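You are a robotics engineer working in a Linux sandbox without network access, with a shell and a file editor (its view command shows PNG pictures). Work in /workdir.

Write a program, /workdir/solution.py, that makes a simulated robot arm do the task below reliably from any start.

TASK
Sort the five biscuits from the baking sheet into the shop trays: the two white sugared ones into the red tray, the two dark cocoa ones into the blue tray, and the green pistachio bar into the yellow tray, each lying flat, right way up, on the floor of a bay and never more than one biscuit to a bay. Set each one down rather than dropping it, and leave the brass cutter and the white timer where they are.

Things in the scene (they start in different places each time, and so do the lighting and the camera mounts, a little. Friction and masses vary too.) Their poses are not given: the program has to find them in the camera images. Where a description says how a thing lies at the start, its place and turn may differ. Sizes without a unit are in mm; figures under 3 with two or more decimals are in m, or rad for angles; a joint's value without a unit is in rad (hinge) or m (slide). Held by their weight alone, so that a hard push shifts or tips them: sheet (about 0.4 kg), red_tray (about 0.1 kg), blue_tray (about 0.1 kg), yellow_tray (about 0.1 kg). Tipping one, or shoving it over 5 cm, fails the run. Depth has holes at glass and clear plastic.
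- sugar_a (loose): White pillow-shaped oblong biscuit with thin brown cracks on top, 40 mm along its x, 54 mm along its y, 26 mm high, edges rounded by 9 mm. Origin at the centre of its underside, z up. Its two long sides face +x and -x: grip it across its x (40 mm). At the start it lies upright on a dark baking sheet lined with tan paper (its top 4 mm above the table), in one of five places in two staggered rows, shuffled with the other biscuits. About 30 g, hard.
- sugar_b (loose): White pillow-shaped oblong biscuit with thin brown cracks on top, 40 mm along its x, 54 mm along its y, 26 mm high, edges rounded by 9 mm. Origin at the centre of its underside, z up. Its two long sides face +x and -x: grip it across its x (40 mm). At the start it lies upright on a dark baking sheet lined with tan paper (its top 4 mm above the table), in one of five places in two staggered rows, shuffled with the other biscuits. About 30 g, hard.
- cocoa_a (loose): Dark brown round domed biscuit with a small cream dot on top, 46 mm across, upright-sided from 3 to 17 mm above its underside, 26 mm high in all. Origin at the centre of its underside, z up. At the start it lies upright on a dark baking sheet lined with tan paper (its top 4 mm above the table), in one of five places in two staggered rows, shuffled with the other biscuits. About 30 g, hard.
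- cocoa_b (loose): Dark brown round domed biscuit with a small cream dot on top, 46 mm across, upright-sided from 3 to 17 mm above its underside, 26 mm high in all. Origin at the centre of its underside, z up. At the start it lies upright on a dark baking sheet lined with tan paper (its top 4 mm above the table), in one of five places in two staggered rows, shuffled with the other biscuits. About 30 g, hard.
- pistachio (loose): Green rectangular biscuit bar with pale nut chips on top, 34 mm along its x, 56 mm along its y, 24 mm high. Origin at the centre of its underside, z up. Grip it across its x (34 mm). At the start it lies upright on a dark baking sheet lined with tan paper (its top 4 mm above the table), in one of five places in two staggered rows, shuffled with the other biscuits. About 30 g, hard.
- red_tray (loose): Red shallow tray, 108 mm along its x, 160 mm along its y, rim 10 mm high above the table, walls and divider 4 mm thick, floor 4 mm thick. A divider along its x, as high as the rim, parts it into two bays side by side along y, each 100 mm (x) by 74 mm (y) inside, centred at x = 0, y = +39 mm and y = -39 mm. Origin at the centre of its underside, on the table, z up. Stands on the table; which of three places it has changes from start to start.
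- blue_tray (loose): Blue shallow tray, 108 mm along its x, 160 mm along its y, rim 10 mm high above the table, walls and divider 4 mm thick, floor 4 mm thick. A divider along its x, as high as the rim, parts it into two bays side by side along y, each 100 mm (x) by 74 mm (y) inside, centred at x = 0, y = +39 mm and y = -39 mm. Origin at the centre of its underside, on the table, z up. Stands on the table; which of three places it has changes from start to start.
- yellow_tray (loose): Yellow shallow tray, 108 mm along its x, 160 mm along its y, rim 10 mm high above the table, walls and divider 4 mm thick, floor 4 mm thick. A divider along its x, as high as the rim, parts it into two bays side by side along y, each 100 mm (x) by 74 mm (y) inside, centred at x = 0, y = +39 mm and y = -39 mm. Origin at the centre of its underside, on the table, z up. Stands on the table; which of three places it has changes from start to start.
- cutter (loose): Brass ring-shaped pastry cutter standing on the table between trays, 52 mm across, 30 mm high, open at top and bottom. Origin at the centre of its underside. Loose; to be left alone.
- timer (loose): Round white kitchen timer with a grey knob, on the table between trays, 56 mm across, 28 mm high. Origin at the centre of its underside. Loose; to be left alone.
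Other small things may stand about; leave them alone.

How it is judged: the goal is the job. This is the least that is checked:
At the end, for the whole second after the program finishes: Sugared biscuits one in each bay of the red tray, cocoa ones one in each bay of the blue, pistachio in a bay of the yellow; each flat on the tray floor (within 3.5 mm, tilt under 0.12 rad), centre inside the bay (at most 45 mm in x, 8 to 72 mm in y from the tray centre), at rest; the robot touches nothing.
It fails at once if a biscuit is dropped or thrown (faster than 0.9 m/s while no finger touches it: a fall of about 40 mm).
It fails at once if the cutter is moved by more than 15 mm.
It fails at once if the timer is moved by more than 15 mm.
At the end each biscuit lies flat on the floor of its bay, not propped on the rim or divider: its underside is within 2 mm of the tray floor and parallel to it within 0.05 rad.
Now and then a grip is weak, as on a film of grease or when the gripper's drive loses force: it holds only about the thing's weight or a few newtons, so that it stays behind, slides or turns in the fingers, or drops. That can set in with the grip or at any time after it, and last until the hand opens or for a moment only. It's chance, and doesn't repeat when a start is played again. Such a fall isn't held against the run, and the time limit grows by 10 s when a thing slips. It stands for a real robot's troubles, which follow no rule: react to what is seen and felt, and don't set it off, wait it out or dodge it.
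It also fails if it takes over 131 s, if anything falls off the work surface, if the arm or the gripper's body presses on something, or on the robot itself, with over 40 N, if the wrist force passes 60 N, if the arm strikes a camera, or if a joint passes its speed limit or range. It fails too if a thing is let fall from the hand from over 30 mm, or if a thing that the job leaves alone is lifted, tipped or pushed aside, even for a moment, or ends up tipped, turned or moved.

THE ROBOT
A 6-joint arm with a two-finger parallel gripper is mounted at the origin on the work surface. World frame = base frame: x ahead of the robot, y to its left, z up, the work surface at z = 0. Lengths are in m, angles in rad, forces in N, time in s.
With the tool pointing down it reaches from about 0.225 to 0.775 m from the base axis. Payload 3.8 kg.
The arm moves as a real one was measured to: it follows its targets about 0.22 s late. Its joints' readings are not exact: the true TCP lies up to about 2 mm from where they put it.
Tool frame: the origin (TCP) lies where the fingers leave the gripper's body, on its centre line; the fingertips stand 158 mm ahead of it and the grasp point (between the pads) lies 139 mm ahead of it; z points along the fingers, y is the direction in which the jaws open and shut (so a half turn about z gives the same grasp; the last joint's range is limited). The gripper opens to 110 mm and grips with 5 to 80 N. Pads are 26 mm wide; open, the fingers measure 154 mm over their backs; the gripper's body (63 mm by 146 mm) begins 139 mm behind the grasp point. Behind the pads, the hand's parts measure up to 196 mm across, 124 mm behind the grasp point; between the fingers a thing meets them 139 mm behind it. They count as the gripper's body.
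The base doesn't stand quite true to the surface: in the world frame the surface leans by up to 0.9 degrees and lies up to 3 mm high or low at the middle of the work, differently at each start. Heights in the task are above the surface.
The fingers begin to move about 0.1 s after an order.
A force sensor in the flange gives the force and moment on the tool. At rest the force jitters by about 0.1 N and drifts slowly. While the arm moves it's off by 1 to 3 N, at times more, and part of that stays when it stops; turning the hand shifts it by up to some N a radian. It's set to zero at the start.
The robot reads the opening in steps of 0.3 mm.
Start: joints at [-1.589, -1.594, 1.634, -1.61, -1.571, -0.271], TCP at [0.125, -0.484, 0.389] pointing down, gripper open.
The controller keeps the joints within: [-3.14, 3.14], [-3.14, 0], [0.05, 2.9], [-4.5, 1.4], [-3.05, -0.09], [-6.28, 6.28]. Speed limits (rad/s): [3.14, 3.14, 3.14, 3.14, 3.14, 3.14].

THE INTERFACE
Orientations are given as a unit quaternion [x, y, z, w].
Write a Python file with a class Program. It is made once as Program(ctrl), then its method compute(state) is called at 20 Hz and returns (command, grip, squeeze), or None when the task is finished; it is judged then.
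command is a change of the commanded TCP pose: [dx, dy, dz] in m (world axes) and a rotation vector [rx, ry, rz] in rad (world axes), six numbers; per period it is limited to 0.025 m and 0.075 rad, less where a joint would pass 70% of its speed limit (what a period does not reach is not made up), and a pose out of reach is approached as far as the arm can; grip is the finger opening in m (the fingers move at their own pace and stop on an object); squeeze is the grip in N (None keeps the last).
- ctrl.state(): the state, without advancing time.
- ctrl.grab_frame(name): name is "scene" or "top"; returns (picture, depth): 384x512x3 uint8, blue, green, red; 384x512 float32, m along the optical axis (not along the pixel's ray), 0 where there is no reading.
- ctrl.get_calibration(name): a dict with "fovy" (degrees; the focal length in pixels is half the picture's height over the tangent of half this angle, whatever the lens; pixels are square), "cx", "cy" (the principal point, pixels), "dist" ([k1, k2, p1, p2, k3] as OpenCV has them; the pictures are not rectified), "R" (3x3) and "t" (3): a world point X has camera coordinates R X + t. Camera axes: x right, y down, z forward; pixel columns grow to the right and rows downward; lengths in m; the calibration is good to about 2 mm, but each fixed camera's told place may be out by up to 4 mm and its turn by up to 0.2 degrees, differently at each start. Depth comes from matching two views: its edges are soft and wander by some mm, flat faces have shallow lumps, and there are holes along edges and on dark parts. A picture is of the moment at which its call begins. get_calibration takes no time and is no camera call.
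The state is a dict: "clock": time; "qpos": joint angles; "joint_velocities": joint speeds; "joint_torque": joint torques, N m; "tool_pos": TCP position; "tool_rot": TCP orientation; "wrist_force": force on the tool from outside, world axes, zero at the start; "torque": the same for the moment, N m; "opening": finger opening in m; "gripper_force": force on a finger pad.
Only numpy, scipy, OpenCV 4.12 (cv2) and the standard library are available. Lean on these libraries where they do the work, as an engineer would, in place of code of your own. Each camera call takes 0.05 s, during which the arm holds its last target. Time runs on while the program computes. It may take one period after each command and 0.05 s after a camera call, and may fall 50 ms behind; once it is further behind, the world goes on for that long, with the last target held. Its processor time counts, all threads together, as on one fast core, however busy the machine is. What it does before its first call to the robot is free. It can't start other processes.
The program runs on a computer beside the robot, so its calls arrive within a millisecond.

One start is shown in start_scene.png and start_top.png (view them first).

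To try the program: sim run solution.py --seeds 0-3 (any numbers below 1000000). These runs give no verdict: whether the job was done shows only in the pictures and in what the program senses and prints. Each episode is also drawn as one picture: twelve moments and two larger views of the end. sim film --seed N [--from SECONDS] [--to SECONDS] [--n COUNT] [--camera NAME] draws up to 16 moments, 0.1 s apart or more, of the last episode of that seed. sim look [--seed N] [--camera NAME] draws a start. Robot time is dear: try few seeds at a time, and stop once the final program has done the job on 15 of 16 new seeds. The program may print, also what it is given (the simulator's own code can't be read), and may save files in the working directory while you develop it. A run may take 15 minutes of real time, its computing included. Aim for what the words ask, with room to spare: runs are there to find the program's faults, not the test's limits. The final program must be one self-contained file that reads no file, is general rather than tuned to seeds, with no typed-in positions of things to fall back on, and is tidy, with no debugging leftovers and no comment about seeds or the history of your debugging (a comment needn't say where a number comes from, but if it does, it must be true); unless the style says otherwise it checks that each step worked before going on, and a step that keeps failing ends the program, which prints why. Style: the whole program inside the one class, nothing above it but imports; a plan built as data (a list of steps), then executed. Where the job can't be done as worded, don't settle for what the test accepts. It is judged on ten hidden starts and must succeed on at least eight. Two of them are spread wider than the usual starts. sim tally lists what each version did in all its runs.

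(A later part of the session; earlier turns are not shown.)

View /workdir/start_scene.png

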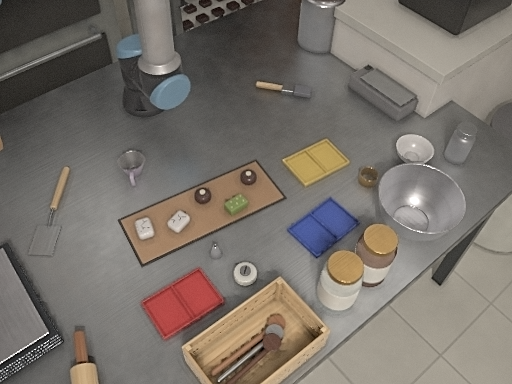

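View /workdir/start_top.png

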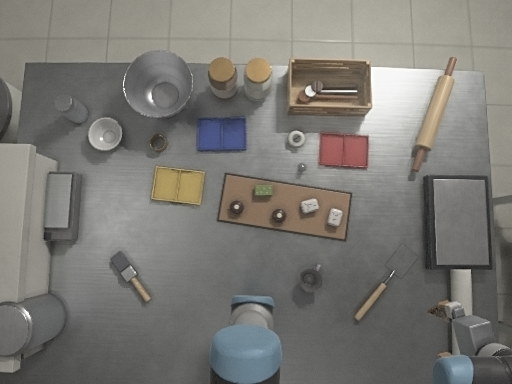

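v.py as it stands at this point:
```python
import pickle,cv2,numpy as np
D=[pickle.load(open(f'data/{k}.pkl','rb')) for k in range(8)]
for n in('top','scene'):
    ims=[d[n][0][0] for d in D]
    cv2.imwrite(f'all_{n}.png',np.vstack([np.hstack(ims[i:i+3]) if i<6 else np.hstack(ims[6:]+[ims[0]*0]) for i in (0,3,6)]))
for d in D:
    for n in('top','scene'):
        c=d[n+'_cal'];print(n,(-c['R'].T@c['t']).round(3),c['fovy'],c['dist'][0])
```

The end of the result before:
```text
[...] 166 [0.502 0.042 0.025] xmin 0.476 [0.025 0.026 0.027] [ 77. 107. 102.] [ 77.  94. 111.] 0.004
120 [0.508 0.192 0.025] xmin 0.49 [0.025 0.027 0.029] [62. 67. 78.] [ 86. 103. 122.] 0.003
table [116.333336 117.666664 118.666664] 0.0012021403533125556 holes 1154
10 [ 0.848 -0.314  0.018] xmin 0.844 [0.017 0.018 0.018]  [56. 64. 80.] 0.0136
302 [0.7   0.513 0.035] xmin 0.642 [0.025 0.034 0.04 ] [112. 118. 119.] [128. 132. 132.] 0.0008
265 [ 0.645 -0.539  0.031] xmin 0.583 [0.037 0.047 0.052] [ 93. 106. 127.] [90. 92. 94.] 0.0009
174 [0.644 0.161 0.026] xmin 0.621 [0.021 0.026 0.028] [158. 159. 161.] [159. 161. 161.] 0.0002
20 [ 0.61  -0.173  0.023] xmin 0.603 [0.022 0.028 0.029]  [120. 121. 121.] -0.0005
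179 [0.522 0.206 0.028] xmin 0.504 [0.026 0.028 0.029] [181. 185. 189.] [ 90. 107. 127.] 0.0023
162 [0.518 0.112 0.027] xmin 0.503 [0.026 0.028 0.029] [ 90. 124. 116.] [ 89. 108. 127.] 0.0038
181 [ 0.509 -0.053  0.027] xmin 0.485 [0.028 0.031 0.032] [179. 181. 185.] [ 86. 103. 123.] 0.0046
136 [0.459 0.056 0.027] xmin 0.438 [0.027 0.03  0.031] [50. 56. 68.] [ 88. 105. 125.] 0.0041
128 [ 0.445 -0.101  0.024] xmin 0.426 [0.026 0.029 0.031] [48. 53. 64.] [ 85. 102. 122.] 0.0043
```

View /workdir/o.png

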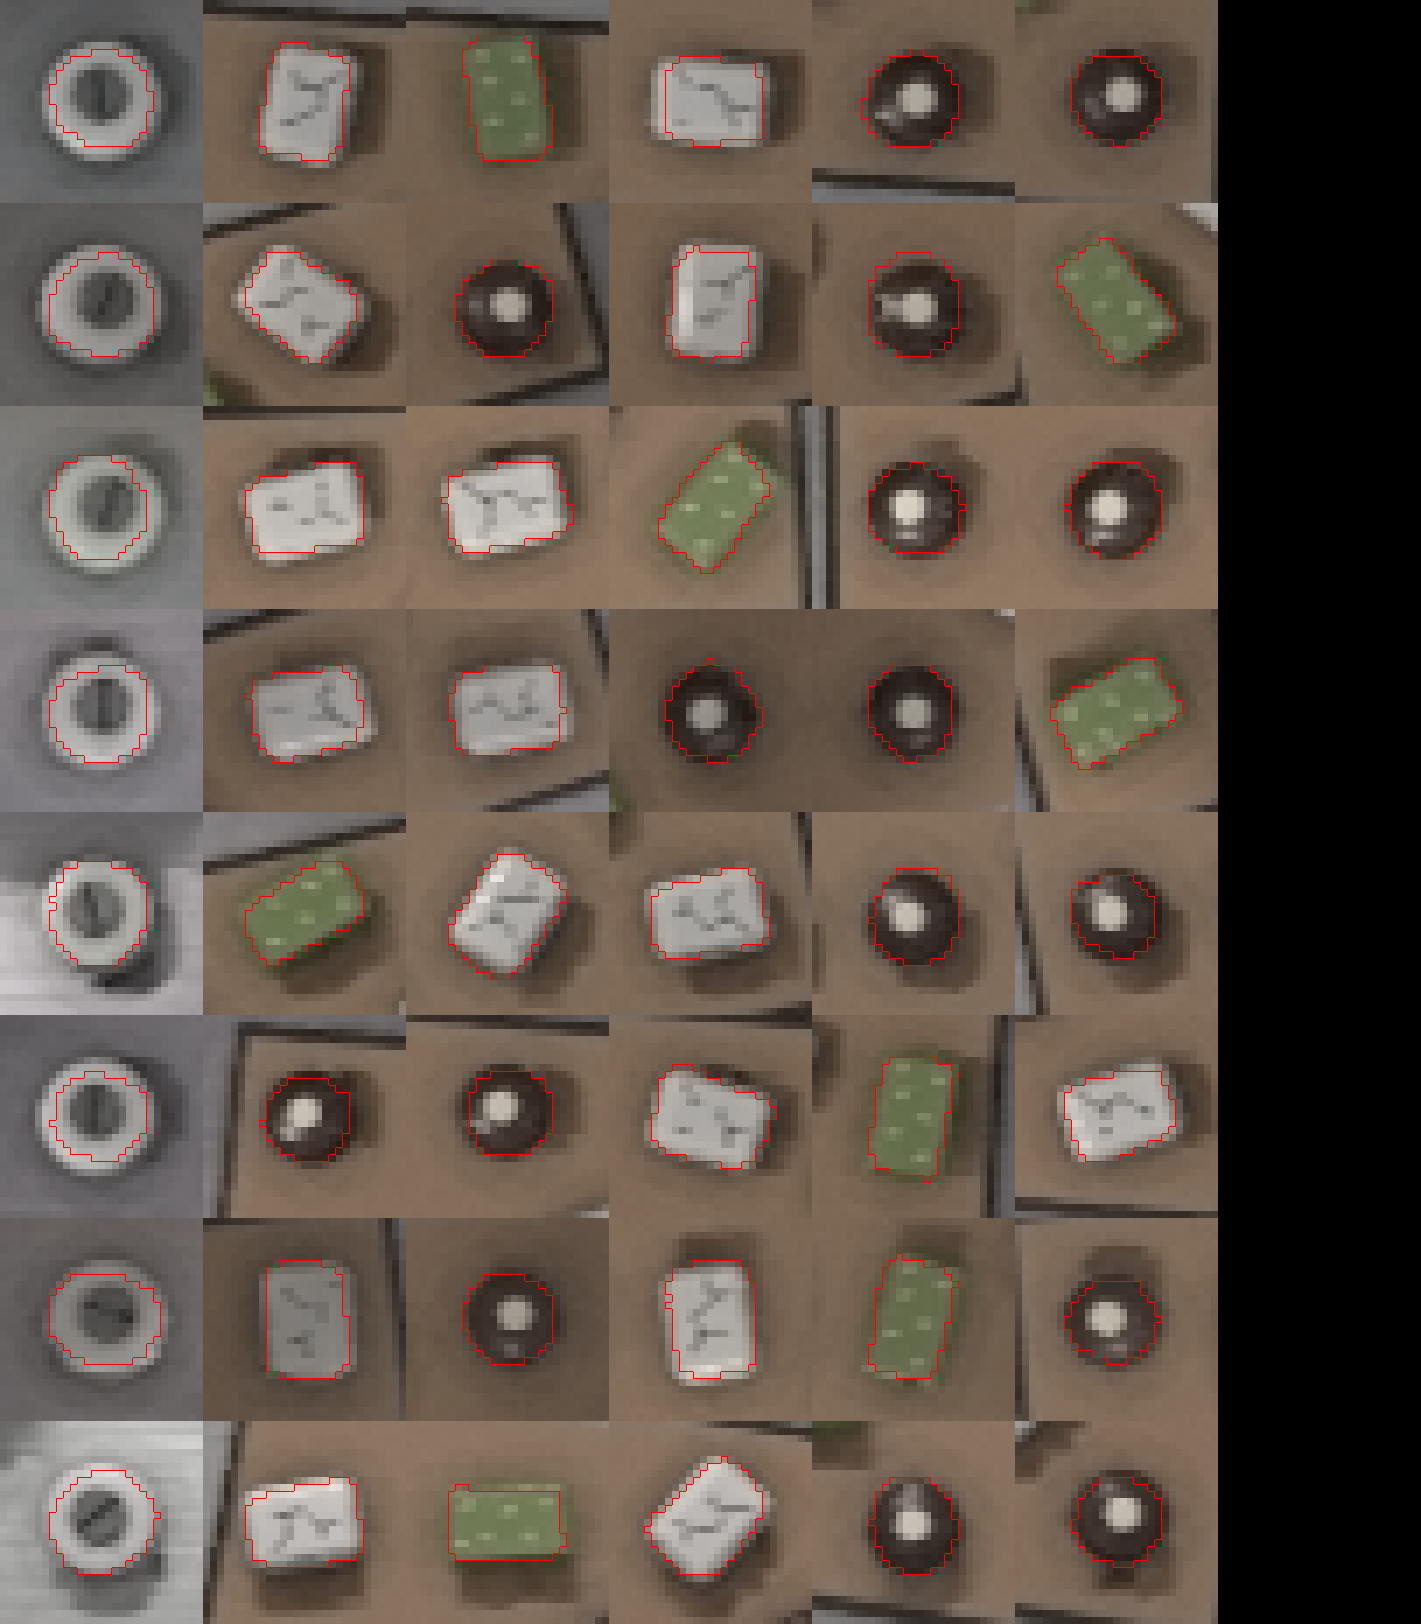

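```bash
cd /workdir; cat > solution.py <<'E'
"""Sort five biscuits from the baking sheet into the bays of their trays."""
from collections import Counter

import cv2
import numpy as np
from scipy import ndimage
from scipy.cluster.vq import kmeans2
from scipy.spatial import cKDTree
from scipy.spatial.transform import Rotation


class Program:
    """Surveys the bench, builds a list of steps and runs it, planning anew after a failed step.

    A step is a generator: it yields arm commands, and returns None or what went wrong.
    A pose is [x, y, z of the fingertips, direction of the jaws, pitch about that direction].
    A height is measured from the work surface. An angle is that of a thing's own x axis.
    """

    KINDS = {
        "sugar": dict(count=2, size=(0.040, 0.054, 0.026), corner=0.006, tray="red"),
        "cocoa": dict(count=2, size=(0.046, 0.046, 0.026), corner=0.023, tray="blue"),
        "pistachio": dict(count=1, size=(0.034, 0.056, 0.024), corner=0.002, tray="yellow"),
    }
    HUES = {"red": (0, 15), "blue": (228, 30), "yellow": (50, 11),    # centre, half width (deg)
            "paper": (28, 11), "green": (85, 27)}
    TRAY, BAY, BAY_Y = (0.108, 0.160), (0.100, 0.074), 0.039
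    FLOOR, RIM = 0.004, 0.010       # heights of the paper and tray floors, and of the tray rims
    AREA = ((0.25, 0.95), (-0.62, 0.62))    # the part of the bench ahead of the parked arm

    DT = 0.05
    FINGER = 0.158                  # from the TCP to the fingertips
    TIP = 0.009                     # fingertips above a held biscuit's underside, to clear the rims
    SQUEEZE = 15.0
    CONTACT = 4.0                   # rise of the wrist force that counts as a touch
    HOVER = 0.09
    MARGIN = 0.020                  # room kept under a carried biscuit
    LOOK_POSES = ((0.27, -0.14, 0.17, np.pi / 2, 0.0), (0.15, -0.42, 0.20, np.pi / 4, 0.0))
    MAX_TRIES = 4

    def __init__(self, ctrl):
        self.ctrl = ctrl
        self.state = ctrl.state()
        self.cameras = {name: self.make_camera(name) for name in ("top", "scene")}
        self.pose = self.measured_pose()
        self.opening = self.state["opening"]
        self.gauged = False
        self.holding = False
        self.script = self.run()

    def compute(self, state):
        self.state = state
        command = next(self.script, None)
        return None if command is None else (command, self.opening, self.SQUEEZE)

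    # ------------------------------------------------------------------ the plan

    def run(self):
        plan = [("survey", None), ("extend_plan", None)]
        failures = Counter()
        while plan:
            name, job = plan.pop(0)
            if name == "extend_plan":
                plan += self.make_plan()
                continue
            problem = yield from getattr(self, "step_" + name)(job)
            if problem is None:
                continue
            label = f"{name} {job['kind']}" if job else name
            failures[label] += 1
            print(f"{self.state['clock']:.1f} s, {label}: {problem}")
            if failures[label] >= self.MAX_TRIES:
                print(f"Stopped: '{label}' failed {failures[label]} times: {problem}")
                yield from self.step_withdraw(None)
                return
            retry = ["survey"] if name == "survey" else ["withdraw", "look"]
            plan = [(step, None) for step in retry + ["extend_plan"]]
        print(f"Done at {self.state['clock']:.1f} s: all five biscuits are seen in their bays.")

    def make_plan(self):
        """List the steps for every unsorted biscuit, the one with most room around it first."""
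        plan = []
        lying = list(self.biscuits)
        todo = [b for b in lying if not self.is_sorted(b)]
        while todo:
            options = []
            for biscuit in todo:
                others = [b for b in lying if b is not biscuit]
                bay = self.choose_bay(biscuit, others)
                if bay is not None:
                    options.append((self.choose_grasp(biscuit, others)[0], biscuit, bay, others))
            if not options:
                break
            _, biscuit, bay, others = max(options, key=lambda option: option[0])
            job = dict(kind=biscuit["kind"], source=biscuit["xy"], bay=bay)
            plan += [(step, job) for step in ("reach", "grip", "carry", "set_down", "release",
                                              "look", "confirm")]
            centre, angle = self.bay_pose(biscuit["kind"], bay)
            lying = others + [dict(biscuit, xy=centre, angle=angle + np.pi / 2)]
            todo = [b for b in todo if b is not biscuit]
        return plan + [("confirm_all", None)]

    # ------------------------------------------------------------------ the steps

    def step_survey(self, _):
        """Find the surface, the trays, the biscuits and everything that must be left alone."""
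        yield from self.wait(self.DT)
        views = {name: self.capture(name, fit_surface=True) for name in self.cameras}
        top = views["top"]
        self.surface = np.mean([camera["plane"] for camera in self.cameras.values()], axis=0)
        self.trays = {}
        for kind in self.KINDS.values():
            self.trays[kind["tray"]] = self.find_tray(top, kind["tray"])
            if self.trays[kind["tray"]] is None:
                return f"no {kind['tray']} tray in sight"
        paper = self.find_paper(top)
        if paper is None:
            return "no baking sheet in sight"
        self.paper_value = np.median(top["hsv"][paper, 2])
        self.biscuits = self.find_biscuits(top, ndimage.binary_dilation(paper, iterations=4))
        if self.census():
            return self.census()
        self.map_fixtures(top, paper)

        # Both cameras are a little out, independently: believe the point midway between them.
        gaps = [self.fit_tray(views["scene"], colour, tray, 20)["xy"] - tray["xy"]
                for colour, tray in self.trays.items()]
        self.shift = np.median(gaps, axis=0) / 2

    def step_look(self, _):
        """Move the arm out of the overhead camera's way and find everything again."""
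        for pose in self.LOOK_POSES:
            yield from self.travel(np.array(pose), tolerance=0.02)
            view = self.capture("top")
            self.biscuits = self.find_biscuits(view, ~self.fixture_mask)
            if not self.census():
                self.trays = {colour: self.fit_tray(view, colour, tray, 12)
                              for colour, tray in self.trays.items()}
                return None
        return self.census()

    def step_reach(self, job):
        """Lower the open fingers to either side of the biscuit."""
        biscuit = min((b for b in self.biscuits if b["kind"] == job["kind"]),
                      key=lambda b: np.linalg.norm(b["xy"] - job["source"]))
        if not biscuit["upright"]:
            return "it does not lie right way up"
        others = [b for b in self.biscuits if b is not biscuit]
        room, jaws, self.opening = self.choose_grasp(biscuit, others)
        if room < -0.012:
            return "no room for the fingers"
        job.update(biscuit=biscuit, others=others, jaws=jaws)
        xy, base = biscuit["xy"], biscuit["base"]
        yield from self.travel(self.pose_at(xy, self.HOVER, jaws), tolerance=0.03)
        above = biscuit["top"] + (0.006 if self.gauged else 0.012)
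        yield from self.move(self.pose_at(xy, above, jaws), 0.15)
        if not (yield from self.settle(0.002)):
            return "the arm did not arrive"

        level = self.pose_at(xy, base, jaws)[2]
        if self.gauged:
            if (yield from self.lower([(level + self.TIP, 0.022)])) is not None:
                return "the fingers met something on the way down"
            return None
        # The cameras leave the surface a few mm uncertain, so the first reach feels for it.
        touch = yield from self.lower([(level + 0.008, 0.022), (level - 0.010, 0.007)])
        if touch is None or touch > level + 0.010:
            return "the fingers did not find the sheet where it was seen"
        self.surface[2] += touch - level
        self.gauged = True
        yield from self.move(self.pose_at(xy, base + self.TIP, jaws), 0.05)
        yield from self.settle(0.001)

    def step_grip(self, job):
        self.opening = 0.0
        yield from self.wait_for_fingers()
        width = self.KINDS[job["kind"]]["size"][0]
        if abs(self.state["opening"] - width) > 0.005:
            return f"the fingers closed to {self.state['opening'] * 1e3:.0f} mm"
        self.holding = True

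    def step_carry(self, job):
        """Lift the biscuit and take it, low and around other things, to above its bay."""
        centre, angle = self.bay_pose(job["kind"], job["bay"])
        jaws = self.nearest_turn(angle + np.pi / 2, job["jaws"])
        route, heights = self.choose_route(job["biscuit"]["xy"], centre, job["others"])
        turns = np.linspace(job["jaws"], jaws, len(route))
        poses = np.array([self.pose_at(xy, height + self.TIP, turn)
                          for xy, height, turn in zip(route, heights, turns)])
        yield from self.move(poses[0], 0.12)
        yield from self.settle(0.006)
        yield from self.follow(poses, 0.28)
        arrived = yield from self.settle(0.002)
        if self.lost():
            return "it slipped out of the fingers"
        if not arrived:
            return "the arm did not arrive"

    def step_set_down(self, job):
        """Lower the biscuit until the wrist feels the tray take its weight."""
        level = self.surface_z(self.pose[:2]) + self.FLOOR + self.TIP
        job["touch"] = yield from self.lower([(level + 0.003, 0.025), (level - 0.004, 0.008)])
        if self.lost():
            return "it slipped out of the fingers"

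    def step_release(self, _):
        self.holding = False
        self.opening = min(self.state["opening"] + 0.012, 0.11)
        yield from self.wait_for_fingers()
        if self.state["opening"] < self.opening - 0.003:
            return "the fingers did not open"
        yield from self.rise()

    def step_withdraw(self, _):
        """Leave the hand empty and clear; whatever it still holds is first set down."""
        if self.holding and not self.lost():
            yield from self.lower([(self.surface_z(self.pose[:2]) + self.TIP - 0.002, 0.015)])
        self.holding = False
        self.opening = min(max(self.opening, self.state["opening"] + 0.012), 0.11)
        yield from self.wait_for_fingers()
        yield from self.rise()

    def step_confirm(self, job):
        yield from ()
        if not any(b["kind"] == job["kind"] and self.bay_of(b) == job["bay"] and self.is_sorted(b)
                   for b in self.biscuits):
            return "it does not lie flat and clear of the walls in its bay"

    def step_confirm_all(self, _):
        yield from ()
        left = [b["kind"] for b in self.biscuits if not self.is_sorted(b)]
        if left:
            return "not in a bay of its own: " + ", ".join(left)

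    # ------------------------------------------------------------------ choices

    def bay_pose(self, kind, bay):
        tray = self.trays[self.KINDS[kind]["tray"]]
        return tray["xy"] + self.axes(tray["angle"])[1] * bay * self.BAY_Y, tray["angle"]

    def in_bay_frame(self, points, kind, bay):
        centre, angle = self.bay_pose(kind, bay)
        return (points - centre) @ self.axes(angle).T

    def bay_of(self, biscuit):
        """The bay (-1 or 1) of its own tray that holds the biscuit clear of the walls, or None."""
        for bay in (-1, 1):
            local = self.in_bay_frame(self.outline(biscuit), biscuit["kind"], bay)
            if (np.abs(local) < np.array(self.BAY) / 2 - 0.003).all():
                return bay
        return None

    def is_sorted(self, biscuit):
        bay = self.bay_of(biscuit)
        others = [b for b in self.biscuits if b is not biscuit and b["kind"] == biscuit["kind"]]
        return biscuit["upright"] and bay is not None and all(self.bay_of(b) != bay for b in others)

    def choose_bay(self, biscuit, others):
        """A free bay. The first of a pair takes the far one, so the second need not cross it."""
        kind = biscuit["kind"]
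        taken = np.vstack([self.outline(b) for b in others])
        free = [bay for bay in (-1, 1) if not (
            np.abs(self.in_bay_frame(taken, kind, bay)) < np.array(self.BAY) / 2 - 0.004
        ).all(axis=1).any()]
        free.sort(key=lambda bay: np.linalg.norm(self.bay_pose(kind, bay)[0] - biscuit["xy"]))
        return free[0 if self.KINDS[kind]["count"] == 1 else -1] if free else None

    def obstacles(self, biscuits):
        """Rows of x, y, height for the fixtures and the given biscuits."""
        rows = [self.fixtures]
        for biscuit in biscuits:
            outline = self.outline(biscuit)
            rows.append(np.c_[outline, np.full(len(outline), biscuit["top"])])
        return np.vstack(rows)

    def hand_room(self, points, xy, jaws, opening):
        """The least gap between the obstacle points and a lowered hand, which widens upwards."""
        along, across = np.abs((points[:, :2] - xy) @ self.axes(jaws).T).T
        back = opening / 2 + np.interp(points[:, 2], (0.03, 0.07, 0.14), (0.016, 0.025, 0.045))
        side = np.interp(points[:, 2], (0.10, 0.14), (0.013, 0.032))
        return np.maximum(along - back, across - side).min(initial=1.0)

    def choose_grasp(self, biscuit, others):
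        """Return the room left beside the fingers, the direction of the jaws and their opening."""
        points = self.obstacles(others)
        points = points[np.linalg.norm(points[:, :2] - biscuit["xy"], axis=1) < 0.15]
        tray_angle = self.trays[self.KINDS[biscuit["kind"]]["tray"]]["angle"]
        directions = [biscuit["angle"]]
        if biscuit["kind"] == "cocoa":      # round: best gripped as it will be set down
            directions = tray_angle + np.pi / 2 + np.radians(sorted(range(-75, 91, 15), key=abs))
        options = []
        for gap in (0.013, 0.010, 0.008):
            opening = biscuit["size"][0] + 2 * gap
            for jaws in directions:
                room = min(self.hand_room(points, biscuit["xy"], jaws, opening), gap)
                options.append((room, self.nearest_turn(jaws, np.pi / 2), opening))
        return max(options, key=lambda option: option[0])

    def choose_route(self, start, goal, others):
        """A short curve that keeps away from other things, and the height to carry at along it."""
        points = self.obstacles(others)
        tree = cKDTree(points[:, :2])
        s = np.linspace(0, 1, 40)[:, None]
        chord = goal - start
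        normal = self.axes(np.arctan2(chord[1], chord[0]))[1]
        bows = np.linspace(-0.2, 0.2, 9)
        routes = np.array([start + s * chord + 3 * s * (1 - s) * ((1 - s) * a + s * b) * normal
                           for a in bows for b in bows])
        steps = np.linalg.norm(np.diff(routes, axis=1), axis=2)
        crowding = np.clip(1 - tree.query(routes[:, 1:])[0] / 0.06, 0, 1) ** 2
        radius = np.linalg.norm(routes[:, 1:], axis=2)
        off_limits = (radius > 0.76) | (routes[:, 1:, 0] < 0.36)
        best = np.argmin((steps * (1 + 12 * crowding + 12 * off_limits)).sum(axis=1))
        route = routes[best]

        needed = np.maximum(self.skyline(route, points), self.RIM) + self.MARGIN
        heights = np.maximum.accumulate(needed[::-1])[::-1]
        for i, step in enumerate(steps[best]):
            heights[i + 1] = max(heights[i + 1], heights[i] - 0.2 * step)
        return route, heights

    @staticmethod
    def skyline(route, points):
        """For each place on a route, the height of what the hand would meet there."""
        distance = np.linalg.norm(route[:, None] - points[None, :, :2], axis=2)
        return (points[:, 2] - 3 * np.maximum(distance - 0.052, 0)).max(axis=1, initial=0)

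    # ------------------------------------------------------------------ geometry

    @staticmethod
    def axes(angle):
        """Rows: the x and y axes of a thing turned by the angle."""
        return np.array([[np.cos(angle), np.sin(angle)], [-np.sin(angle), np.cos(angle)]])

    @staticmethod
    def nearest_turn(angle, reference):
        """The angle, give or take half turns, nearest to the reference."""
        return reference + (angle - reference + np.pi / 2) % np.pi - np.pi / 2

    @staticmethod
    def edge_distance(local, size, corner):
        """Signed distance from a rounded rectangle, negative inside."""
        q = np.abs(local) - np.array(size[:2]) / 2 + corner
        return np.linalg.norm(np.maximum(q, 0), axis=-1) + np.minimum(q.max(axis=-1), 0) - corner

    def outline(self, biscuit):
        turns = np.linspace(0.05, 2 * np.pi + 0.05, 16, endpoint=False)
        rays = np.c_[np.cos(turns), np.sin(turns)]
        corner = biscuit["corner"]
        ring = np.sign(rays) * (np.array(biscuit["size"][:2]) / 2 - corner) + corner * rays
        ring = np.linspace(ring, np.roll(ring, 1, axis=0), 4, endpoint=False).reshape(-1, 2)
        return biscuit["xy"] + ring @ self.axes(biscuit["angle"])

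    def surface_z(self, xy):
        return xy @ self.surface[:2] + self.surface[2]

    def pose_at(self, xy, height, jaws, pitch=0.0):
        """The pose for a place seen by the overhead camera."""
        return np.r_[xy + self.shift, self.surface_z(xy) + height, jaws, pitch]

    def tool_frame(self, pose):
        turn = Rotation.from_euler("ZYX", [pose[3] + np.pi / 2, pose[4], np.pi])
        return pose[:3] - turn.apply([0, 0, self.FINGER]), turn

    def measured_pose(self):
        turn = Rotation.from_quat(self.state["tool_rot"])
        yaw, pitch, _ = turn.as_euler("ZYX")
        jaws = yaw % (2 * np.pi) - np.pi / 2
        if hasattr(self, "pose"):
            jaws = self.nearest_turn(jaws, self.pose[3])
        return np.r_[self.state["tool_pos"] + turn.apply([0, 0, self.FINGER]), jaws, pitch]

    # ------------------------------------------------------------------ motion

    def command(self, pose):
        (old, old_turn), (new, new_turn) = self.tool_frame(self.pose), self.tool_frame(pose)
        self.pose = np.array(pose)
        return np.r_[new - old, (new_turn * old_turn.inv()).as_rotvec()]

    def lost(self):
        return self.holding and self.state["opening"] < 0.015

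    def wait(self, seconds):
        for _ in range(round(seconds / self.DT)):
            yield np.zeros(6)

    def wait_for_fingers(self):
        yield from self.wait(0.2)
        readings = []
        while len(readings) < 30 and (len(readings) < 4 or np.ptp(readings[-4:]) > 0.0004):
            yield from self.wait(self.DT)
            readings.append(self.state["opening"])

    def settle(self, tolerance):
        """Wait for the arm to catch up with its target; return whether it did."""
        for _ in range(30):
            error = self.measured_pose() - self.pose
            if np.linalg.norm(error * [1, 1, 1, 0.05, 0.05]) < tolerance:
                return True
            yield np.zeros(6)
        self.pose = self.measured_pose()
        return False

    def follow(self, poses, speed):
        """Pass through the poses, easing in and out; stop if the biscuit is lost."""
        poses = np.vstack([self.pose, poses])
        legs = np.diff(poses, axis=0)
        times = np.maximum(np.linalg.norm(legs[:, :3], axis=1) / speed,
                           np.linalg.norm(legs[:, 3:], axis=1) / 1.1)
        times = np.r_[0, np.cumsum(times + 1e-9)]
        count = int(np.ceil(max(1.5 * times[-1], 0.3) / self.DT))
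        for u in np.linspace(0, 1, count + 1)[1:]:
            if self.lost():
                return
            now = times[-1] * u * u * (3 - 2 * u)
            yield self.command([np.interp(now, times, column) for column in poses.T])

    def move(self, pose, speed):
        yield from self.follow([pose], speed)

    def rise(self):
        pose = self.pose.copy()
        pose[2] = max(pose[2], self.HOVER)
        yield from self.move(pose, 0.2)
        yield from self.settle(0.025)

    def travel(self, goal, tolerance):
        """Move the empty hand, arching over whatever is in the way."""
        poses = np.linspace(self.pose, goal, 16)
        clear = self.skyline(poses[:, :2], self.fixtures) + self.surface_z(poses[:, :2]) + 0.03
        poses[1:-1, 2] = np.maximum(poses[:, 2], ndimage.maximum_filter1d(clear, 3))[1:-1]
        yield from self.follow(poses, 0.42)
        yield from self.settle(tolerance)

    def lower(self, stages):
        """Descend by stages of (z, speed); return the z of a touch, or None if there is none."""
        levels = []
        for z, speed in stages:
            levels += list(np.arange((levels or [self.pose[2]])[-1], z, -speed * self.DT)[1:]) + [z]
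        forces = [self.state["wrist_force"][2]]
        for z in levels + [levels[-1]] * 7:
            yield self.command(np.r_[self.pose[:2], z, self.pose[3:]])
            forces.append(self.state["wrist_force"][2])
            if self.lost():
                break
            if forces[-1] - np.median(forces[-16:-1]) > self.CONTACT:
                # The arm lags its target, so pull the target past the touch before easing back.
                touch = self.measured_pose()[2] + 0.0003
                for lift in (touch - z, 0.0, 0.0, 0.0):
                    yield self.command(np.r_[self.pose[:2], touch + lift, self.pose[3:]])
                return touch
        return None

    # ------------------------------------------------------------------ seeing

    def make_camera(self, name):
        camera = dict(self.ctrl.get_calibration(name))
        focal = 192 / np.tan(np.radians(camera["fovy"]) / 2)
        camera["K"] = np.array([[focal, 0, camera["cx"]], [0, focal, camera["cy"]], [0, 0, 1]])
        pixels = np.dstack(np.meshgrid(np.arange(512.0), np.arange(384.0)))
        rays = cv2.undistortPoints(pixels.reshape(-1, 1, 2), camera["K"], camera["dist"])
        camera["rays"] = np.dstack([rays.reshape(384, 512, 2), np.ones((384, 512))]) @ camera["R"]
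        camera["origin"] = -camera["R"].T @ camera["t"]
        return camera

    def capture(self, name, fit_surface=False):
        """Average a few frames into colour, world position and height for each pixel."""
        camera = self.cameras[name]
        pictures, depths = map(np.float32, zip(*[self.ctrl.grab_frame(name) for _ in range(3)]))
        picture = pictures.mean(axis=0)
        weight = cv2.GaussianBlur(np.float32(depths > 0).mean(axis=0), (0, 0), 0.7)
        depth = cv2.GaussianBlur(depths.mean(axis=0), (0, 0), 0.7) / np.maximum(weight, 1e-6)
        valid = weight > 0.3
        origin, rays = camera["origin"], camera["rays"]
        depth = np.where(valid, depth, -origin[2] / rays[..., 2])
        points = origin + rays * depth[..., None]
        xy, z = points[..., :2], points[..., 2]
        low, high = np.array(self.AREA).T
        inside = ((xy > low) & (xy < high)).all(axis=2)
        if fit_surface:
            bench = inside & valid & (np.abs(z) < 0.025)
            terms, level = np.c_[xy[bench], np.ones(bench.sum())][::5], z[bench][::5]
            keep = np.ones(len(level), bool)
            for band in (0.008, 0.004, 0.003, 0.0025, 0.0025, 0.0025):
                camera["plane"] = np.linalg.lstsq(terms[keep], level[keep], rcond=None)[0]
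                keep = np.abs(level - terms @ camera["plane"]) < band
            grey = np.median(picture[bench][::5][keep], axis=0)
            camera["balance"] = np.float32(grey.mean() / grey)
        height = np.where(valid, z - xy @ camera["plane"][:2] - camera["plane"][2], 0)
        picture *= camera["balance"]
        return dict(camera=camera, picture=picture, hsv=cv2.cvtColor(picture, cv2.COLOR_BGR2HSV),
                    xy=xy, height=np.float32(height), inside=inside, valid=valid)

    def coloured(self, view, colour):
        centre, spread = self.HUES[colour]
        hue, saturation = view["hsv"][..., 0], view["hsv"][..., 1]
        return (np.abs((hue - centre + 180) % 360 - 180) < spread) & (saturation > 0.13)

    @staticmethod
    def blobs(mask, least):
        """The connected parts of a mask that have at least so many pixels, largest first."""
        _, labels, stats, _ = cv2.connectedComponentsWithStats(np.uint8(mask), connectivity=4)
        areas = stats[:, cv2.CC_STAT_AREA]
        return [labels == i for i in np.argsort(-areas) if i and areas[i] >= least]

    @staticmethod
    def grid(half):
        """Offsets in x and y of a square raster with 1 mm cells."""
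        return np.dstack(np.mgrid[-half:half + 1, -half:half + 1]) * 0.001

    def patch(self, view, xy, height, half):
        """Colour and height on a raster around a place, as if seen from straight above."""
        camera = view["camera"]
        places = xy + self.grid(half)
        z = places @ camera["plane"][:2] + camera["plane"][2] + height
        pixels = cv2.projectPoints(np.dstack([places, z]).reshape(-1, 3),
                                   cv2.Rodrigues(camera["R"])[0], camera["t"], camera["K"],
                                   camera["dist"])[0]
        pixels = np.float32(pixels).reshape(places.shape)
        return [cv2.remap(view[key], pixels, None, cv2.INTER_LINEAR)
                for key in ("picture", "height")]

    def fit_outline(self, likeness, size, corner, angles, half):
        """Slide and turn an outline over a patch; return its best score, offset and angle."""
        fits = []
        for angle in angles:
            edge = self.edge_distance(self.grid(half) @ self.axes(angle).T, size, corner) / 0.003
            template = np.float32(-edge * np.exp(-edge ** 2 / 2))
            scores = cv2.matchTemplate(np.float32(likeness), template / template.clip(0).sum(),
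                                       cv2.TM_CCORR)
            _, score, _, (column, row) = cv2.minMaxLoc(scores)
            fits.append((score, (np.array([row, column]) - len(scores) // 2) * 0.001, angle))
        return max(fits, key=lambda fit: fit[0])

    def find_paper(self, view):
        tan = self.coloured(view, "paper") & view["inside"] & (view["height"] < 0.009)
        for blob in self.blobs(ndimage.binary_opening(tan, iterations=2), 1500):
            hull = cv2.convexHull(cv2.findNonZero(np.uint8(blob)))
            return cv2.fillConvexPoly(np.zeros(blob.shape, np.uint8), hull, 1) > 0
        return None

    def find_tray(self, view, colour):
        mask = self.coloured(view, colour) & view["inside"] & (view["height"] < 0.016)
        mask = ndimage.binary_closing(ndimage.binary_opening(mask), iterations=2)
        for blob in self.blobs(mask, 600):
            centre, sides, degrees = cv2.minAreaRect(np.float32(view["xy"][blob] * 1000))
            if np.abs(np.sort(sides) / 1000 - self.TRAY).max() < 0.025:
                angle = np.radians(degrees + (0 if sides[0] < sides[1] else 90))
                return self.fit_tray(view, colour, dict(xy=np.array(centre) / 1000, angle=angle), 12)
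        return None

    def fit_tray(self, view, colour, guess, reach):
        """Refine a tray's pose, by up to `reach` mm, from the edge of its colour."""
        picture, _ = self.patch(view, guess["xy"], self.RIM / 2, 104 + reach)
        hsv = cv2.cvtColor(picture, cv2.COLOR_BGR2HSV)
        strength = np.where(self.coloured(dict(hsv=hsv), colour), hsv[..., 1], 0)
        typical = np.median(strength[strength > 0]) if strength.any() else 1
        _, offset, angle = self.fit_outline(np.minimum(strength / typical, 1), self.TRAY, 0.002,
                                            guess["angle"] + np.radians(np.arange(-4, 5)), 104)
        return dict(xy=guess["xy"] + offset, angle=angle)

    def find_biscuits(self, view, region):
        """Biscuits are the raised green, dark or white blobs within the region."""
        raised = region & view["inside"] & (view["height"] > 0.016) & (view["height"] < 0.075)
        green = self.coloured(view, "green")
        dark = view["hsv"][..., 2] < 0.8 * self.paper_value
        white = view["hsv"][..., 1] < 0.16
        masks = dict(pistachio=green, cocoa=dark & ~green, sugar=white & ~dark & ~green)
        biscuits = []
        for kind, mask in masks.items():
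            mask = ndimage.binary_opening(ndimage.binary_fill_holes(mask & raised))
            found = [(view["xy"][blob], view["height"][blob], view["picture"][blob])
                     for blob in self.blobs(mask, 50)][:self.KINDS[kind]["count"]]
            if len(found) == 1 < self.KINDS[kind]["count"] and len(found[0][0]) > 220:
                places = found[0][0]        # a pair that touches: split it
                far = places[np.argmax(np.linalg.norm(places - places.mean(axis=0), axis=1))]
                _, side = kmeans2(places, np.array([far, places.mean(axis=0)]), minit="matrix")
                found = [[column[side == i] for column in found[0]] for i in (0, 1)]
            biscuits += [self.fit_biscuit(view, kind, *blob) for blob in found]
        return biscuits

    def fit_biscuit(self, view, kind, places, heights, colours):
        """Refine a blob into a biscuit's pose by fitting its outline to colour and height."""
        size, corner = self.KINDS[kind]["size"], self.KINDS[kind]["corner"]
        xy, top = places.mean(axis=0), np.percentile(heights, 80)
        colour = np.median(colours, axis=0)
        picture, height = self.patch(view, xy, top - size[2] / 2, 52)
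        if kind == "cocoa":
            likeness = (1.6 - picture.max(axis=2) / colour.max()) / 0.9
            angles = [0.0]
        else:
            tint = picture / (picture.sum(axis=2, keepdims=True) + 1e-3) - colour / colour.sum()
            likeness = 1 - np.linalg.norm(tint, axis=2) / 0.07
            across = np.linalg.eigh(np.cov(places.T))[1][:, 0]
            angles = np.arctan2(across[1], across[0]) + np.radians(np.arange(-20, 21, 2))
        likeness = 0.7 * likeness.clip(0, 1) + 0.3 * (height / top).clip(0, 1)
        score, offset, angle = self.fit_outline(likeness, size, corner, angles, 42)
        return dict(kind=kind, xy=xy + offset, angle=angle, size=size, corner=corner, top=top,
                    base=self.FLOOR, upright=True, score=score)

    def census(self):
        """What is missing from the biscuits last seen, or None."""
        for name, kind in self.KINDS.items():
            seen = sum(b["kind"] == name for b in self.biscuits)
            if seen != kind["count"]:
                return f"{seen} of {kind['count']} {name} biscuits in sight"
        return None

    def map_fixtures(self, view, paper):
        """Record all that stands on the bench besides the sheet, the trays and the biscuits."""
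        known = ndimage.binary_dilation(paper, iterations=4)
        for tray in self.trays.values():
            local = (view["xy"] - tray["xy"]) @ self.axes(tray["angle"]).T
            known |= (self.edge_distance(local, self.TRAY, 0) < 0.008) & (view["height"] < 0.016)
        glass = ndimage.binary_opening(~view["valid"], iterations=2) & ~known
        solid = ndimage.binary_opening((view["height"] > 0.006) & ~known, np.ones((2, 2)))
        self.fixture_mask = ndimage.binary_dilation(solid | glass)
        # Depth makes thin things look lower than they are and misses glass altogether.
        height = np.where(glass, 0.10, np.maximum(view["height"] + 0.005, 0.05))
        mask = (solid | glass) & view["inside"] & (view["height"] < 0.25)
        mask[1::2] = mask[:, 1::2] = False
        self.fixtures = np.c_[view["xy"][mask], height[mask]]
E
cat > off.py <<'E'
import pickle,cv2,numpy as np,time,sys,glob
from solution import Program
class C:
    def __init__(s,d): s.d=d;s.i=0
    def state(s): return s.d['st']
    def get_calibration(s,n): return s.d[n+'_cal']
    def grab_frame(s,n): s.i+=1; return s.d[n][s.i%3]
def load(k):
    d=pickle.load(open(f'data/{k}.pkl','rb'));p=Program(C(d));t=time.process_time();g=p.step_survey(None)
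    try:
        while 1: next(g)
    except StopIteration as e: print(k,'survey',e.value,round(time.process_time()-t,2),(p.shift*1e3).round(1) if e.value is None else '')
    return p
if __name__=='__main__':
  ims=[]
  for k in range(8):
    p=load(k);v=p.capture('top');sc=p.capture('scene')
    print('  gaps',[((p.fit_tray(sc,c,t,20)['xy']-t['xy'])*1e3).round() for c,t in p.trays.items()],'scores',[round(b['score'],2) for b in p.biscuits],[round(b['top']*1e3) for b in p.biscuits])
    c=np.array([.55,0]);im=np.clip(p.patch(v,c,.015,520)[0]*1.3,0,255).astype('u1').copy()
    def dots(P,col):
        for q in P: cv2.circle(im,tuple(np.round((q[:2]-c)*1e3+520).astype(int)[::-1].tolist()),1,col,-1)
    dots(p.fixtures,(255,0,255))
    for b in p.biscuits: dots(p.outline(b),(0,0,255))
    for t in p.trays.values(): dots(p.outline(dict(t,size=p.TRAY,corner=0)),(0,255,0))
    t=time.process_time();plan=p.make_plan();ly=list(p.biscuits)
    for n,j in plan:
        if n=='reach':
            b=[b for b in ly if b['xy'] is j['source']][0];ly=[x for x in ly if x is not b]
            g=p.choose_grasp(b,ly);cc,a=p.bay_pose(j['kind'],j['bay']);r,h=p.choose_route(b['xy'],cc,ly);dots(r,(255,255,0))
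            dots([b['xy']+s*g[2]/2*p.axes(g[1])[0]+u*p.axes(g[1])[1] for s in(-1,1) for u in np.linspace(-.013,.013,12)],(0,255,255))
            print('   ',j['kind'],np.round(g,3),h[[0,20,-1]].round(3),'bayroom',round(p.hand_room(p.obstacles(ly),cc,a+np.pi/2,b['size'][0]+.012),3));ly.append(dict(b,xy=cc,angle=a+np.pi/2))
    print('  plan t',round(time.process_time()-t,2))
    ims.append(im[280:800][::-1,::-1])
  cv2.imwrite('o.png',np.vstack([np.hstack(ims[i:i+2]) for i in range(0,8,2)]))
E
OMP_NUM_THREADS=1 python3 off.py
```

View /workdir/o.png

```text
0 survey None 1.35 [0.5 0.5]
  gaps [array([1., 0.]), array([0., 1.]), array([7., 4.])] scores [0.3, 0.45, 0.54, 0.55, 0.58] [29, 30, 29, 30, 29]
    pistachio [0.013 1.73  0.06 ] [0.043 0.033 0.03 ] bayroom 0.099
    cocoa [0.013 1.658 0.072] [0.03 0.03 0.03] bayroom 0.07
    cocoa [0.013 1.658 0.072] [0.041 0.041 0.041] bayroom 0.01
    sugar [0.013 1.377 0.066] [0.03 0.03 0.03] bayroom 0.072
    sugar [0.013 3.061 0.066] [0.031 0.031 0.031] bayroom 0.016
  plan t 0.17
1 survey None 1.31 [-2.5  1.5]
  gaps [array([-5.,  2.]), array([-6.,  3.]), array([2., 5.])] scores [0.38, 0.47, 0.41, 0.57, 0.6] [29, 30, 31, 29, 29]
    cocoa [0.013 1.45  0.072] [0.03 0.03 0.03] bayroom 0.035
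    cocoa [0.013 1.712 0.072] [0.044 0.044 0.042] bayroom 0.01
    sugar [0.013 1.469 0.066] [0.059 0.059 0.03 ] bayroom 0.055
    pistachio [0.008 2.243 0.05 ] [0.045 0.03  0.03 ] bayroom 0.135
    sugar [0.013 2.495 0.066] [0.031 0.031 0.031] bayroom 0.016
  plan t 0.18
2 survey None 1.27 [ 1.5 -1. ]
  gaps [array([ 0., -5.]), array([ 3., -2.]), array([ 3., -1.])] scores [0.32, 0.47, 0.51, 0.61, 0.6] [27, 29, 30, 30, 30]
    pistachio [0.013 0.871 0.06 ] [0.03 0.03 0.03] bayroom 0.086
    cocoa [0.013 0.888 0.072] [0.037 0.035 0.035] bayroom 0.041
    cocoa [0.013 1.673 0.072] [0.041 0.041 0.04 ] bayroom 0.01
    sugar [0.013 0.243 0.066] [0.03 0.03 0.03] bayroom 0.049
    sugar [0.013 0.276 0.066] [0.031 0.031 0.031] bayroom 0.016
  plan t 0.19
3 survey None 1.44 [-1.5 -0.5]
  gaps [array([-1., -1.]), array([-3.,  0.]), array([-4., -4.])] scores [0.37, 0.52, 0.52, 0.51, 0.55] [27, 28, 27, 29, 30]
    pistachio [0.013 0.47  0.06 ] [0.048 0.03  0.03 ] bayroom 0.113
    cocoa [0.013 0.807 0.072] [0.03 0.03 0.03] bayroom 0.078
    cocoa [0.013 1.593 0.072] [0.039 0.039 0.039] bayroom 0.01
    sugar [0.013 0.131 0.066] [0.07  0.061 0.03 ] bayroom 0.054
    sugar [0.013 0.187 0.066] [0.03 0.03 0.03] bayroom 0.016
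  plan t 0.19
4 survey None 1.15 [1.5 0.5]
  gaps [array([3., 0.]), array([3., 1.]), array([-6., 18.])] scores [0.35, 0.41, 0.42, 0.52, 0.57] [28, 28, 27, 29, 29]
    cocoa [0.013 0.842 0.072] [0.047 0.03  0.03 ] bayroom 0.094
    cocoa [0.013 1.365 0.072] [0.044 0.039 0.039] bayroom 0.01
    sugar [0.013 1.043 0.066] [0.03 0.03 0.03] bayroom 0.062
    sugar [0.013 0.209 0.066] [0.03 0.03 0.03] bayroom 0.016
    pistachio [0.013 0.531 0.06 ] [0.03 0.03 0.03] bayroom 0.072
  plan t 0.13
5 survey None 1.06 [-0.5  0.5]
  gaps [array([-1.,  1.]), array([ 2., -3.]), array([-5.,  2.])] scores [0.35, 0.5, 0.45, 0.59, 0.56] [29, 28, 28, 30, 29]
    cocoa [0.013 1.45  0.072] [0.07 0.07 0.03] bayroom 0.023
    cocoa [0.013 1.45  0.072] [0.07  0.07  0.039] bayroom 0.01
    sugar [0.013 2.878 0.066] [0.03 0.03 0.03] bayroom 0.066
    pistachio [0.013 1.356 0.06 ] [0.03 0.03 0.03] bayroom 0.096
    sugar [0.013 0.314 0.066] [0.042 0.042 0.034] bayroom 0.016
  plan t 0.13
6 survey None 1.06 [-1. -2.]
  gaps [array([ 3., -4.]), array([-2., -6.]), array([-2., -3.])] scores [0.32, 0.4, 0.44, 0.43, 0.53] [26, 29, 27, 30, 31]
    cocoa [0.013 0.979 0.072] [0.07 0.07 0.03] bayroom 0.069
    cocoa [0.013 2.55  0.072] [0.047 0.04  0.04 ] bayroom 0.01
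    sugar [0.013 1.622 0.066] [0.03 0.03 0.03] bayroom 0.043
    pistachio [0.01  1.341 0.054] [0.037 0.03  0.03 ] bayroom 0.143
    sugar [0.013 1.741 0.066] [0.032 0.032 0.032] bayroom 0.016
  plan t 0.14
7 survey None 1.08 [0. 1.]
  gaps [array([-4.,  3.]), array([0., 2.]), array([6., 0.])] scores [0.36, 0.45, 0.44, 0.5, 0.58] [28, 30, 28, 28, 30]
    pistachio [0.013 0.084 0.06 ] [0.03 0.03 0.03] bayroom 0.052
    cocoa [0.013 1.454 0.072] [0.048 0.033 0.03 ] bayroom 0.101
    cocoa [0.013 1.716 0.072] [0.04 0.04 0.04] bayroom 0.01
    sugar [0.013 0.196 0.066] [0.03 0.03 0.03] bayroom 0.051
    sugar [0.013 0.845 0.066] [0.03 0.03 0.03] bayroom 0.016
  plan t 0.14
```

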